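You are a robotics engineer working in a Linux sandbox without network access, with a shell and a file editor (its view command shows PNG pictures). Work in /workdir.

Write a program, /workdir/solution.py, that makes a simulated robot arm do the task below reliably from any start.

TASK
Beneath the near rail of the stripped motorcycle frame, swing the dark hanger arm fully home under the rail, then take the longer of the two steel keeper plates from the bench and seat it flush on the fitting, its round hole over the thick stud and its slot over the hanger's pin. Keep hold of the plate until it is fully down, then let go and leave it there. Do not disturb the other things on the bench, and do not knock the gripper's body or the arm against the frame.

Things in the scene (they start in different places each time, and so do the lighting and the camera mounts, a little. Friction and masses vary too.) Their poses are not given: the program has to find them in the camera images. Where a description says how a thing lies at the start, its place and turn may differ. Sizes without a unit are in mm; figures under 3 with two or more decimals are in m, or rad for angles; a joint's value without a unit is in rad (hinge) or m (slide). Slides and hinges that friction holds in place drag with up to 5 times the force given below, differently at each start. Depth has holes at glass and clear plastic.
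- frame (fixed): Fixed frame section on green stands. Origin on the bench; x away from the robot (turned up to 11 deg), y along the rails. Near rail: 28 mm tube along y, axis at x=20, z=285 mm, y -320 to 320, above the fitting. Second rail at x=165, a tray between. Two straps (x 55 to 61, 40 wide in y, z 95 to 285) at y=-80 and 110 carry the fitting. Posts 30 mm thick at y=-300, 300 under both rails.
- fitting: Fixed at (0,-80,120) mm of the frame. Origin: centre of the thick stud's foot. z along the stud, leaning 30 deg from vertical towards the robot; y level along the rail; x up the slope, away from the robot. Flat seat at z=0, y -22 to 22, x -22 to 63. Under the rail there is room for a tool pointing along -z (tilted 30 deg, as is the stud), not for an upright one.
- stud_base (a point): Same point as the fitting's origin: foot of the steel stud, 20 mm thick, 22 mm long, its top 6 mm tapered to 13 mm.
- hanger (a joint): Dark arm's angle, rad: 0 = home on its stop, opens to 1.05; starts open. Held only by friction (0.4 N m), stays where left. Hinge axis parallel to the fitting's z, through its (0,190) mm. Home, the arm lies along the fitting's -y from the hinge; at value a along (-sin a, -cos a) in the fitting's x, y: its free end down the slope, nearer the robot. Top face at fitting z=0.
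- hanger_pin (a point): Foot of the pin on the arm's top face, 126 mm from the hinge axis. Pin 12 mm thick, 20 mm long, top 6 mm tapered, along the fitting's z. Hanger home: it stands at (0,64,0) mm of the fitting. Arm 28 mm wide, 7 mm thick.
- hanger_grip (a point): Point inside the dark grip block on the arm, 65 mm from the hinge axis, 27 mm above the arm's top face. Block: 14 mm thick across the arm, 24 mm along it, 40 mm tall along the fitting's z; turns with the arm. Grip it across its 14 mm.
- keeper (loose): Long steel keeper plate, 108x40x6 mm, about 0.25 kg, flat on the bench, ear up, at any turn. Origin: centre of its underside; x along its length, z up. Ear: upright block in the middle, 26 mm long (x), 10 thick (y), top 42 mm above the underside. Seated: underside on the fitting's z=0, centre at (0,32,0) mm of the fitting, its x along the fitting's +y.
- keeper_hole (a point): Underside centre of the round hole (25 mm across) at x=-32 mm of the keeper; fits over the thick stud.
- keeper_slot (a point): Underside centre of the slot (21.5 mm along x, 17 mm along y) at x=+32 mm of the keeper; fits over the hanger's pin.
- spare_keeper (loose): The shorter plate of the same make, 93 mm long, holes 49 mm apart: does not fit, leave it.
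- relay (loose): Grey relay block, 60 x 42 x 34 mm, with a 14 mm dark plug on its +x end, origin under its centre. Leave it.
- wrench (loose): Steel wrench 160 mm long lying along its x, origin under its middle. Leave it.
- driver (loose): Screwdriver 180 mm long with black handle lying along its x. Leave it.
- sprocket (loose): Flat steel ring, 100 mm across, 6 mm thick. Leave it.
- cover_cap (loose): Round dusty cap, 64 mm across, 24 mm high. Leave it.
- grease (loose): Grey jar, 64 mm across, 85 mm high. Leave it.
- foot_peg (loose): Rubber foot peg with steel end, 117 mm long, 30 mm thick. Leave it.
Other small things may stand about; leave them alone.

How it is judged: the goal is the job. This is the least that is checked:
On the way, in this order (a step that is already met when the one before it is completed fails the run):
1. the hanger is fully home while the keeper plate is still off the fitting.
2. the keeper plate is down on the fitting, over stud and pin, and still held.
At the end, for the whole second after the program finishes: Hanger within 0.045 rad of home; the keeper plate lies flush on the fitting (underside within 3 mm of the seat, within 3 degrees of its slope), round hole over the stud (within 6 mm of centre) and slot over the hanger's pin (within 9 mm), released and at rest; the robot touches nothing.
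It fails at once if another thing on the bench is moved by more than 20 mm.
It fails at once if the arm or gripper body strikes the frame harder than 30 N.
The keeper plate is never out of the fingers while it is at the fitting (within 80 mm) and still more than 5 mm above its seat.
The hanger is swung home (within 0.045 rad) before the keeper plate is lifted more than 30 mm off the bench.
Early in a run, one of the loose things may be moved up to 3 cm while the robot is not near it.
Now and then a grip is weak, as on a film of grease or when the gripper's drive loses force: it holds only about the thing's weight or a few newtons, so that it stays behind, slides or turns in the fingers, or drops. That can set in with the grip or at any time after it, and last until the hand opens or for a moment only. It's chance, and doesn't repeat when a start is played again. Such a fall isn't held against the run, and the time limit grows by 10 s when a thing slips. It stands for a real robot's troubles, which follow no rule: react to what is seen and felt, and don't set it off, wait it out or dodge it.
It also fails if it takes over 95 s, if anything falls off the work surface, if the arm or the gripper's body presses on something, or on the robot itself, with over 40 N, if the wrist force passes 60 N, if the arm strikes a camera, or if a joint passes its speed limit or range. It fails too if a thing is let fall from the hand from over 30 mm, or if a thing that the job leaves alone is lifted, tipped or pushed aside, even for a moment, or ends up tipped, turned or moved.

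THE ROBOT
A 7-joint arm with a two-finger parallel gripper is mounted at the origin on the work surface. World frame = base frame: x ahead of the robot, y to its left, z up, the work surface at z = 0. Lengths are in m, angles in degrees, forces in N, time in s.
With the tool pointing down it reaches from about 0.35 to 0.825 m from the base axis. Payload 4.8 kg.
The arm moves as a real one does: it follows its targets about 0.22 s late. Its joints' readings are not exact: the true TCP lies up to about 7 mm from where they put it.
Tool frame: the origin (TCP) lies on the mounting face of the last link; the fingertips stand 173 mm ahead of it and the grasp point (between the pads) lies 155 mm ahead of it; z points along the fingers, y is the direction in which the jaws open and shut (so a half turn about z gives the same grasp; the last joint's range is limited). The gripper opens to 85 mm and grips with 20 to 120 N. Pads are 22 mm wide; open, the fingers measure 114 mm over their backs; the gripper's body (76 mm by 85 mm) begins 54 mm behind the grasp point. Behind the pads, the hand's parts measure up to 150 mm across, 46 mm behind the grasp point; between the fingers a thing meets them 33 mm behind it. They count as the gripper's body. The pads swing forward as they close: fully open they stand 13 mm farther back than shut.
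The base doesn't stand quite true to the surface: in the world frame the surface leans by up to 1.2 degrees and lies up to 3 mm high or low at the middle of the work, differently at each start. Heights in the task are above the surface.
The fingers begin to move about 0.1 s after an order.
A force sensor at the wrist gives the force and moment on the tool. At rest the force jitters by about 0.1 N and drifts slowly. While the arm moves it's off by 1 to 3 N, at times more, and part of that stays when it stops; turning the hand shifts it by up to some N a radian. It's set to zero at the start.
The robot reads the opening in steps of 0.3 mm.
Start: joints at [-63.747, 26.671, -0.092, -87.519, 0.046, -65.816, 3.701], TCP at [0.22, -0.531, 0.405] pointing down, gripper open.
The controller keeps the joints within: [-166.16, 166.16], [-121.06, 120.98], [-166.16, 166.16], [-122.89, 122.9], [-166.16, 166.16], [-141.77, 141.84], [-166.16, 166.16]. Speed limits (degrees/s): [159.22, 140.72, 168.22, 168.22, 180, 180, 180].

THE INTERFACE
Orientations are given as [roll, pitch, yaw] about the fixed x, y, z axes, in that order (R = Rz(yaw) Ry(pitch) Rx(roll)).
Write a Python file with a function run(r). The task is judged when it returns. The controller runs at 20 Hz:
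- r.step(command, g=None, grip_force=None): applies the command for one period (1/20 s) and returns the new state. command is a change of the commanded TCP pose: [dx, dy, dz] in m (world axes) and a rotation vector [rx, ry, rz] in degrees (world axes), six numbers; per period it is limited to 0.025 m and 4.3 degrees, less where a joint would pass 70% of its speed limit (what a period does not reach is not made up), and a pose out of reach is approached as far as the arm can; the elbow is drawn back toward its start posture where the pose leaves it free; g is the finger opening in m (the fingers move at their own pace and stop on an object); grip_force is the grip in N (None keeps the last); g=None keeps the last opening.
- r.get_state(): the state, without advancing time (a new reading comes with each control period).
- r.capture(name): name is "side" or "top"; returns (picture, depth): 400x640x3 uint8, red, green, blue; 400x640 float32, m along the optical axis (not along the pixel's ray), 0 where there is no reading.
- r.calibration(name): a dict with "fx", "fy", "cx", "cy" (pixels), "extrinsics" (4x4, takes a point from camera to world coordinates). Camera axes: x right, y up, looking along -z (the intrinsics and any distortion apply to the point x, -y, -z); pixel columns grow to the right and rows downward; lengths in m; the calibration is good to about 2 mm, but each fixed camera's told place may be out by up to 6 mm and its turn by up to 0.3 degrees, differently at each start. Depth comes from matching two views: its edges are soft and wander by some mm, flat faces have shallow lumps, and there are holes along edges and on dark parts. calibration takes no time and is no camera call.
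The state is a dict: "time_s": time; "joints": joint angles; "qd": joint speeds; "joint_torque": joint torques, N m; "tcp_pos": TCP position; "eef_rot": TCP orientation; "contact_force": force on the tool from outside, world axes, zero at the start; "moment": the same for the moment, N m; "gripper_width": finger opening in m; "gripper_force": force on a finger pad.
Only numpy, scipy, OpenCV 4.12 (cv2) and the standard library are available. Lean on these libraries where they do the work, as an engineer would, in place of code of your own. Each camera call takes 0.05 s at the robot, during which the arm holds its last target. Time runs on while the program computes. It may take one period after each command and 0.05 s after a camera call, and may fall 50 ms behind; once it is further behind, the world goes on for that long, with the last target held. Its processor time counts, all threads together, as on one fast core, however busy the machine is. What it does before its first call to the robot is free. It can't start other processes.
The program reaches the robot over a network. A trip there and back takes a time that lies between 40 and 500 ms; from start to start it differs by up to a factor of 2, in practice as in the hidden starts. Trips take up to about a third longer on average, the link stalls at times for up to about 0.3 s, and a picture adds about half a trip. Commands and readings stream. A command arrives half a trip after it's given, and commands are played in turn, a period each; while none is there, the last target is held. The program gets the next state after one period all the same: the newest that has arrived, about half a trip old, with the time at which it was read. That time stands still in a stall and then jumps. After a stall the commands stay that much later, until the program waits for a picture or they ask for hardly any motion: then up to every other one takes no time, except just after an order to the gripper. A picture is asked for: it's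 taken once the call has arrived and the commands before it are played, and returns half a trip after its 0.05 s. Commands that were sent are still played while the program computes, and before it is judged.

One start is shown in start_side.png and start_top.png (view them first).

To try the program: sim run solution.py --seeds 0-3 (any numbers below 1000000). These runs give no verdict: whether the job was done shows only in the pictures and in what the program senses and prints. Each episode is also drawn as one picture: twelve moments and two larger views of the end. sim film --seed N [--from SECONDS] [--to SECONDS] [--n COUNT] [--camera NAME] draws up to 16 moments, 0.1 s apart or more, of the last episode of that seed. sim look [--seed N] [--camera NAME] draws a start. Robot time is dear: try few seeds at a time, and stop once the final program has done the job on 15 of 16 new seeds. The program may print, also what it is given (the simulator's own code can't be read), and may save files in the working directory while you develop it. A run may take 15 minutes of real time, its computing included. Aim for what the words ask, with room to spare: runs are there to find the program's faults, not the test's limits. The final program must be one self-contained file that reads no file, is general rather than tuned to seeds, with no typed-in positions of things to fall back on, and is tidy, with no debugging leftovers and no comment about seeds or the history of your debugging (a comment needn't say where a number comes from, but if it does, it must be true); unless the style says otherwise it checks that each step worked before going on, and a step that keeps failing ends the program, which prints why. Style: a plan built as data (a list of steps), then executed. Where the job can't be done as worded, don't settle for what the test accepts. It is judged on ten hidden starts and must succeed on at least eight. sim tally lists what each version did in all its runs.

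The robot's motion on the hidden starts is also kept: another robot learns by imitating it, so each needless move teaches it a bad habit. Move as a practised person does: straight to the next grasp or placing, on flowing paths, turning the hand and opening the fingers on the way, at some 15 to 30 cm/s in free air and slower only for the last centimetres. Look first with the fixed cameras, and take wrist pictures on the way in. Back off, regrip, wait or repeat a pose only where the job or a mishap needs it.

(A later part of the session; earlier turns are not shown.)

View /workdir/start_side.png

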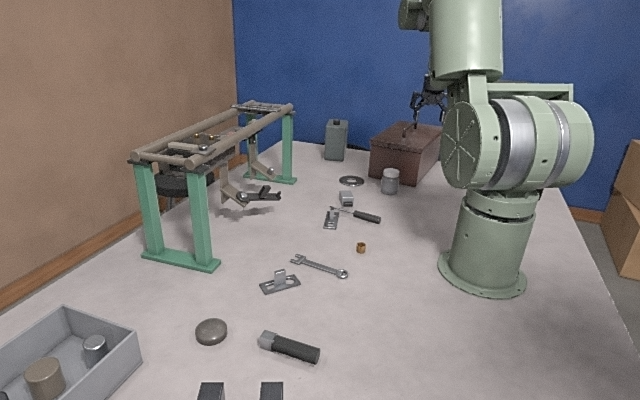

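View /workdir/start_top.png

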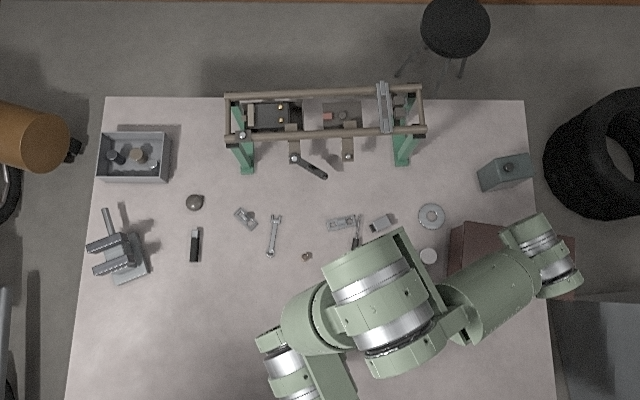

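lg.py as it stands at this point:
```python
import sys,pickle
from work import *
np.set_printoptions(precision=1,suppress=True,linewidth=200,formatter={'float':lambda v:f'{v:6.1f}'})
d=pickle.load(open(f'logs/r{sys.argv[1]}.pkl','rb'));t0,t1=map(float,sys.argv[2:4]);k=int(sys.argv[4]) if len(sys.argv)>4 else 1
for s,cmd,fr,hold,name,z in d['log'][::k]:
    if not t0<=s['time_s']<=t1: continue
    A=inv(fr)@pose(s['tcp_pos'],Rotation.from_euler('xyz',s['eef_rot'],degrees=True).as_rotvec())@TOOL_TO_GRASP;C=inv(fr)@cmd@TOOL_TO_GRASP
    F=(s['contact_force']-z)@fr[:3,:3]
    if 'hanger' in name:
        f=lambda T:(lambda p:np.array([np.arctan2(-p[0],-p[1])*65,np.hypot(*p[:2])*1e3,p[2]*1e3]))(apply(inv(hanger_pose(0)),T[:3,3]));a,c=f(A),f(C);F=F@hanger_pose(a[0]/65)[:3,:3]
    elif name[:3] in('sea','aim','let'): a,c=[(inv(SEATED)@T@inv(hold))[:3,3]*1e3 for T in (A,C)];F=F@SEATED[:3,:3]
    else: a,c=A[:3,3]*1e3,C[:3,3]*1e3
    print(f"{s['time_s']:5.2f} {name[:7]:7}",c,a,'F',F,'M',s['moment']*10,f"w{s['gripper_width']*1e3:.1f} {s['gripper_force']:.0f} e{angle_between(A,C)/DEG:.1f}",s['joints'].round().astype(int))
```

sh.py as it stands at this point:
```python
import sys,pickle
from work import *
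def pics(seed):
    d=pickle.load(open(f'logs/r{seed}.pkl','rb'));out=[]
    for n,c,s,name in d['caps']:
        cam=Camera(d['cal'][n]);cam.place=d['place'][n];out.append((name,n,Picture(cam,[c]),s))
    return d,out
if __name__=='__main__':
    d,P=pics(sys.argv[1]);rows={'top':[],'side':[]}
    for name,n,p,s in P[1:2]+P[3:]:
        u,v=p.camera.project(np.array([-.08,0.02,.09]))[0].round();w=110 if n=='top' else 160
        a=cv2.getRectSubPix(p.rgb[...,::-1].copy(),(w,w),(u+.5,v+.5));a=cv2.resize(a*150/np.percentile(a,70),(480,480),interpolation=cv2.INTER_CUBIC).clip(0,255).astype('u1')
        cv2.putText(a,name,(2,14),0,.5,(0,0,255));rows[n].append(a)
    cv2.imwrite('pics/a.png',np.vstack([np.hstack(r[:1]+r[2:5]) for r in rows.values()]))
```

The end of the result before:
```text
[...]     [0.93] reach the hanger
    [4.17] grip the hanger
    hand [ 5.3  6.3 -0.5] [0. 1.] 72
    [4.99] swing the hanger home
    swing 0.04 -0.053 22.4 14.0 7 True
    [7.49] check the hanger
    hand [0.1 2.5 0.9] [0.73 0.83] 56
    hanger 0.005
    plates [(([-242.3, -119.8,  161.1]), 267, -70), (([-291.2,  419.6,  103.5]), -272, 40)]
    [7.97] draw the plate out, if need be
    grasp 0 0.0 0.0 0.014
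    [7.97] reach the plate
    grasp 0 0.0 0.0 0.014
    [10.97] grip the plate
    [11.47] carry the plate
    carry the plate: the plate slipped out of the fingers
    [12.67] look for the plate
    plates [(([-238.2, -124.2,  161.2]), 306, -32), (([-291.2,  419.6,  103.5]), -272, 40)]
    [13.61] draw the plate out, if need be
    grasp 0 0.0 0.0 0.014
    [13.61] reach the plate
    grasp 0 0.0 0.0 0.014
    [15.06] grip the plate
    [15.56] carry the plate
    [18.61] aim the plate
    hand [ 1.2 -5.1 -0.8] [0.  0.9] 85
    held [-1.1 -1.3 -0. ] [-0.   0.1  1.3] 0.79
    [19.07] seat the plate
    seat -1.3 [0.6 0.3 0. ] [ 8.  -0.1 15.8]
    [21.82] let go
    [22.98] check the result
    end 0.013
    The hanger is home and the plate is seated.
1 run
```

```bash
cd /workdir && python3 lg.py 44 11 22 2 | cut -c1-140; python3 lg.py 45 19.5 23.5 2| cut -c1-140; python3 sh.py 44
```

View /workdir/pics/a.png

```text
19.93 regrip  [ -34.6  -48.1  181.5] [ -34.5  -48.7  182.4] F [   0.2   -0.0   -0.3] M [  -0.2    2.9   -0.4] w34.0 0 e0.1 [  25   28  -24 -
20.04 regrip  [ -34.1  -48.1  180.2] [ -34.5  -48.6  182.1] F [   0.1    0.0    0.1] M [  -0.3    2.8   -0.3] w34.0 0 e0.1 [  25   28  -24 -
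20.13 regrip  [ -32.4  -48.1  176.0] [ -34.4  -48.6  181.5] F [   0.2    0.1   -0.2] M [  -0.4    2.9   -0.3] w34.0 0 e0.2 [  25   28  -24 -
20.23 regrip  [ -29.8  -48.1  169.3] [ -33.7  -48.4  180.3] F [  -0.1    0.1   -0.0] M [  -0.4    3.0   -0.3] w34.0 0 e0.3 [  24   28  -23 -
20.33 regrip  [ -27.3  -48.0  163.3] [ -31.8  -48.1  178.2] F [  -0.1   -0.1   -0.2] M [  -0.5    2.8   -0.4] w34.0 0 e0.5 [  24   28  -22 -
20.43 regrip  [ -25.7  -48.0  159.6] [ -29.0  -47.8  175.4] F [   0.4    0.1    0.2] M [  -0.3    2.8   -0.3] w34.0 0 e0.6 [  23   28  -21 -
20.53 regrip  [ -24.6  -48.0  157.6] [ -27.0  -48.1  170.1] F [   0.2   -0.1   -0.1] M [  -0.4    2.7   -0.4] w34.0 0 e0.5 [  22   29  -20 -
20.58 regrip  [ -23.6  -48.0  155.9] [ -26.4  -48.4  166.9] F [   0.7   -0.1    0.2] M [  -0.4    2.9   -0.3] w34.0 0 e0.4 [  21   29  -19 -
20.58 regrip  [ -22.6  -48.0  154.1] [ -26.4  -48.4  166.9] F [   0.7   -0.1    0.2] M [  -0.4    2.9   -0.3] w34.0 0 e0.4 [  21   29  -19 -
20.83 regrip  [ -21.6  -48.0  152.4] [ -24.8  -48.7  156.5] F [   0.5    0.2   -0.6] M [  -0.4    3.0   -0.3] w34.0 0 e0.2 [  20   30  -18 -
20.94 regrip  [ -20.6  -48.0  150.7] [ -23.9  -48.7  156.1] F [   0.2    0.1   -0.1] M [  -0.4    2.9   -0.3] w34.0 0 e0.1 [  20   30  -18 -
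21.03 regrip  [ -19.6  -48.0  148.9] [ -22.9  -48.5  155.8] F [   0.5   -0.0   -0.1] M [  -0.4    2.9   -0.4] w34.0 0 e0.1 [  20   30  -17 -
21.13 regrip  [ -18.7  -48.0  147.3] [ -21.8  -48.1  155.0] F [   0.3    0.1   -0.2] M [  -0.3    3.0   -0.3] w34.0 0 e0.1 [  20   30  -17 -
21.23 regrip  [ -18.0  -48.0  146.2] [ -20.8  -48.1  153.5] F [   0.3   -0.0   -0.3] M [  -0.4    2.8   -0.3] w34.0 0 e0.1 [  19   30  -17 -
21.34 regrip  [ -17.7  -48.0  145.7] [ -19.9  -48.3  151.2] F [  -0.1   -0.2    0.1] M [  -0.3    2.7   -0.4] w34.0 0 e0.1 [  19   30  -16 -
21.43 regrip  [ -17.7  -48.0  145.6] [ -19.3  -48.5  149.1] F [   0.1   -0.1   -0.3] M [  -0.3    2.9   -0.4] w34.0 0 e0.1 [  19   30  -16 -
21.53 regrip  [ -17.7  -48.0  145.6] [ -18.7  -48.5  147.3] F [   0.1    0.4   -0.0] M [  -0.4    2.8   -0.3] w34.0 0 e0.1 [  18   30  -15 -
21.63 regrip  [ -17.7  -48.0  145.6] [ -18.3  -48.5  146.4] F [   0.3    0.1   -0.1] M [  -0.3    2.8   -0.3] w34.0 0 e0.1 [  18   30  -15 -
21.74 regrip  [ -17.7  -48.0  147.2] [ -18.1  -48.6  145.7] F [   0.4   -0.1   -0.0] M [  -0.3    2.9   -0.3] w34.0 0 e0.1 [  18   30  -15 -
21.83 regrip  [ -17.7  -48.0  147.2] [ -18.1  -48.5  145.2] F [   0.3   -0.3    0.0] M [  -0.3    2.8   -0.4] w34.0 0 e0.2 [  18   30  -15 -
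21.94 regrip  [ -17.7  -48.0  147.2] [ -18.5  -48.5  144.6] F [   0.4   -0.1    0.2] M [  -0.3    2.8   -0.3] w34.0 0 e0.2 [  18   30  -14 -
21.99 regrip  [ -17.7  -48.0  147.2] [ -18.6  -48.6  144.4] F [   0.4   -0.2    0.0] M [  -0.4    2.8   -0.3] w28.2 0 e0.3 [  18   30  -14 -
22.13 regrip  [ -17.7  -48.0  147.2] [ -18.6  -48.5  145.0] F [   0.8    0.3   -2.3] M [   0.9    5.0   -1.0] w9.9 8 e0.3 [  18   30  -14 -1
22.23 regrip  [ -17.7  -48.0  147.2] [ -18.2  -48.4  146.3] F [   0.4   -0.0   -2.4] M [  -0.6    5.0   -0.3] w9.9 12 e0.2 [  17   30  -14 -
22.33 seat th [   0.0   -0.1    0.1] [  -0.0    1.7    0.9] F [   0.1    0.2   -0.0] M [  -0.6    5.1   -0.3] w9.9 12 e0.1 [  17   30  -14 -
22.43 seat th [   0.0   -0.2   -0.6] [  -0.1    1.2    1.3] F [   0.1    0.1    0.2] M [  -0.6    5.2   -0.3] w9.9 12 e0.1 [  17   30  -14 -
22.54 seat th [   0.0   -0.3   -1.3] [  -0.1    1.2    1.2] F [   0.1    0.3    0.0] M [  -0.7    5.4   -0.2] w9.9 12 e0.1 [  17   30  -14 -
22.64 seat th [   0.0   -0.3   -2.0] [  -0.3    1.1    1.0] F [  -0.1    0.0   -0.1] M [  -0.6    5.2   -0.3] w9.9 12 e0.1 [  17   30  -13 -
22.73 seat th [   0.0   -0.4   -2.7] [  -0.3    1.0    0.7] F [   0.0   -0.0    0.1] M [  -0.6    5.2   -0.4] w9.9 12 e0.1 [  17   30  -13 -
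22.83 seat th [   0.0   -0.5   -3.4] [  -0.4    0.3    0.2] F [   0.1    2.0    0.6] M [  -0.2    9.0   -0.5] w9.9 12 e0.1 [  17   30  -13 -
22.93 seat th [   0.1   -0.5   -4.1] [  -0.2   -0.0   -0.2] F [   0.1    5.5    1.2] M [  -0.7   16.2   -1.5] w9.9 13 e0.1 [  17   30  -13 -
23.04 seat th [   0.1   -0.3   -4.8] [  -0.1   -0.4   -0.7] F [   0.3    9.6    1.9] M [  -1.3   24.8   -2.5] w9.9 16 e0.1 [  16   30  -13 -
23.13 seat th [   0.1    0.1   -5.5] [   0.0   -0.5   -1.0] F [   0.7   17.4   16.2] M [  -3.3   38.9   -2.8] w9.9 18 e0.1 [  16   30  -13 -
23.24 let go  [   0.1    0.3   -1.0] [  -0.0   -0.5   -1.4] F [   4.1   20.8   46.4] M [   1.9   45.8    0.8] w9.9 21 e0.1 [  16   30  -12 -
23.33 let go  [   0.1    0.3   -1.0] [  -0.1   -0.5   -1.8] F [   2.7   19.4   43.0] M [   1.2   44.2    0.3] w9.9 21 e0.1 [  16   30  -12 -
23.43 let go  [   0.1    0.3   -1.0] [  -0.1   -0.5   -2.3] F [   3.9   16.3   43.9] M [   3.0   37.3    0.9] w9.9 22 e0.1 [  16   30  -12 -
Traceback (most recent call last):
  File "/workdir/lg.py", line 4, in <module>
    d=pickle.load(open(f'logs/r{sys.argv[1]}.pkl','rb'));t0,t1=map(float,sys.argv[2:4]);k=int(sys.argv[4]) if len(sys.argv)>4 else 1
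_pickle.UnpicklingError: pickle data was truncated
Traceback (most recent call last):
  File "/workdir/sh.py", line 9, in <module>
    d,P=pics(sys.argv[1]);rows={'top':[],'side':[]}
        ~~~~^^^^^^^^^^^^^
  File "/workdir/sh.py", line 4, in pics
    d=pickle.load(open(f'logs/r{seed}.pkl','rb'));out=[]
_pickle.UnpicklingError: pickle data was truncated
```

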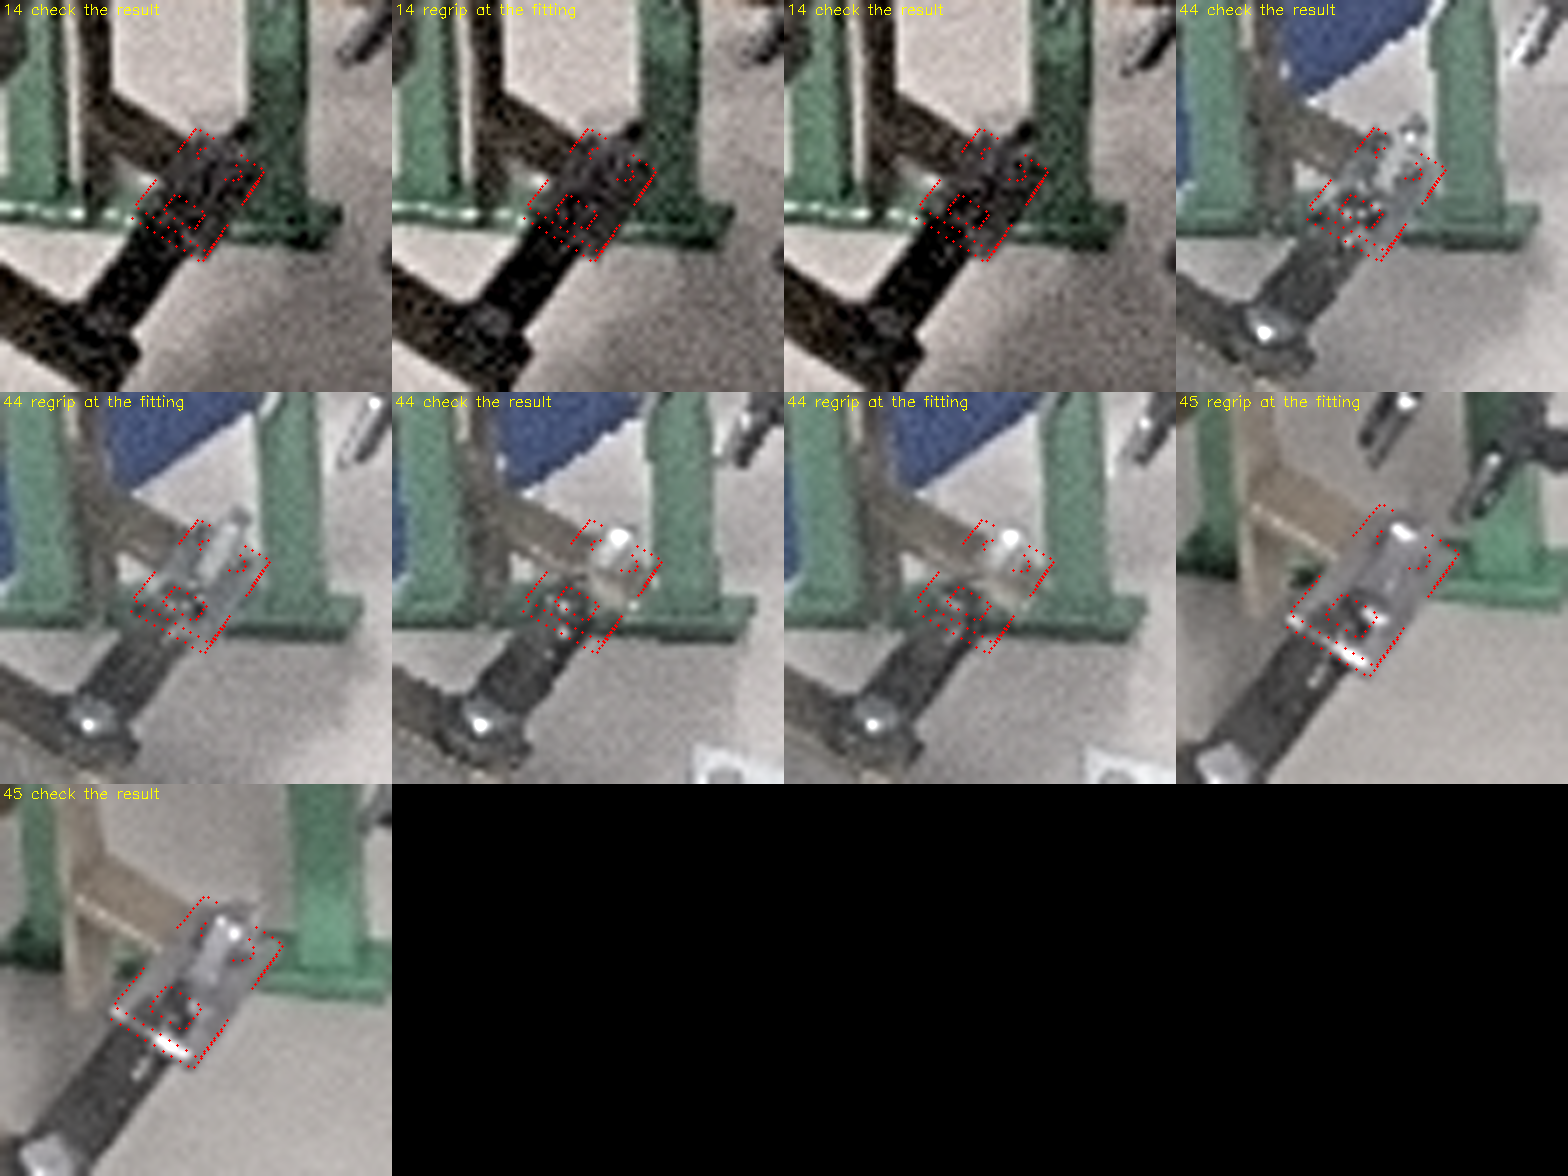

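```bash
cd /workdir && df -h . | tail -1; ls -la logs | head -40; sim film --seed 44 --from 14 --to 23 --n 16 --camera side; sim tally | tail -5
```

```text
/dev/vda        252G  3.4G   78G   5% /
total 586032
drwxr-xr-x 2 agent agent     4096 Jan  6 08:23 .
drwxr-xr-x 5 agent agent     4096 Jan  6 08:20 ..
-rw-r--r-- 1 agent agent 21732487 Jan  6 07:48 r1023.pkl
-rw-r--r-- 1 agent agent 14477073 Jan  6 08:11 r1042.pkl
-rw-r--r-- 1 agent agent 28994978 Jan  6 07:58 r12.pkl
-rw-r--r-- 1 agent agent 36230989 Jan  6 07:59 r14.pkl
-rw-r--r-- 1 agent agent 21774850 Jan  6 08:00 r20.pkl
-rw-r--r-- 1 agent agent 21732487 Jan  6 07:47 r23.pkl
-rw-r--r-- 1 agent agent 21828698 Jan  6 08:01 r29.pkl
-rw-r--r-- 1 agent agent 21767858 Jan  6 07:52 r30.pkl
-rw-r--r-- 1 agent agent 21763602 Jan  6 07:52 r31.pkl
-rw-r--r-- 1 agent agent 29022136 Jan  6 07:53 r32.pkl
-rw-r--r-- 1 agent agent 21775668 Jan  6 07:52 r33.pkl
-rw-r--r-- 1 agent agent 21772065 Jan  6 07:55 r34.pkl
-rw-r--r-- 1 agent agent 21738109 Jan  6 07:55 r35.pkl
-rw-r--r-- 1 agent agent 21754562 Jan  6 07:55 r36.pkl
-rw-r--r-- 1 agent agent 36091255 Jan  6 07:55 r37.pkl
-rw-r--r-- 1 agent agent 21747877 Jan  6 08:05 r40.pkl
-rw-r--r-- 1 agent agent 21783329 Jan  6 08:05 r41.pkl
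-rw-r--r-- 1 agent agent 29056132 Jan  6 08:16 r42.pkl
-rw-r--r-- 1 agent agent 21758040 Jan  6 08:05 r43.pkl
-rw-r--r-- 1 agent agent 67108864 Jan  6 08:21 r44.pkl
-rw-r--r-- 1 agent agent 25404239 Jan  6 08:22 r45.pkl
-rw-r--r-- 1 agent agent 28970609 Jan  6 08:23 r46.pkl
-rw-r--r-- 1 agent agent 21750760 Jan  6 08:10 r6.pkl
picture: /workdir/pics/part_3_44.png
version 16, dev.py: 1 runs, on seeds 45; peak wrist force 33 N, highest fall 7 mm, largest shift of a thing to be left alone 0 mm
version 17, dev.py: 1 runs, on seeds 44; peak wrist force 33 N, highest fall 45 mm, largest shift of a thing to be left alone 0 mm
version 18, dev.py: 1 runs, on seeds 45; peak wrist force 47 N, highest fall 2 mm, largest shift of a thing to be left alone 0 mm
version 19, dev.py: 1 runs, on seeds 46; peak wrist force 32 N, highest fall 22 mm, largest shift of a thing to be left alone 0 mm
The program as it stands hasn't run.
```

View /workdir/pics/part_3_44.png

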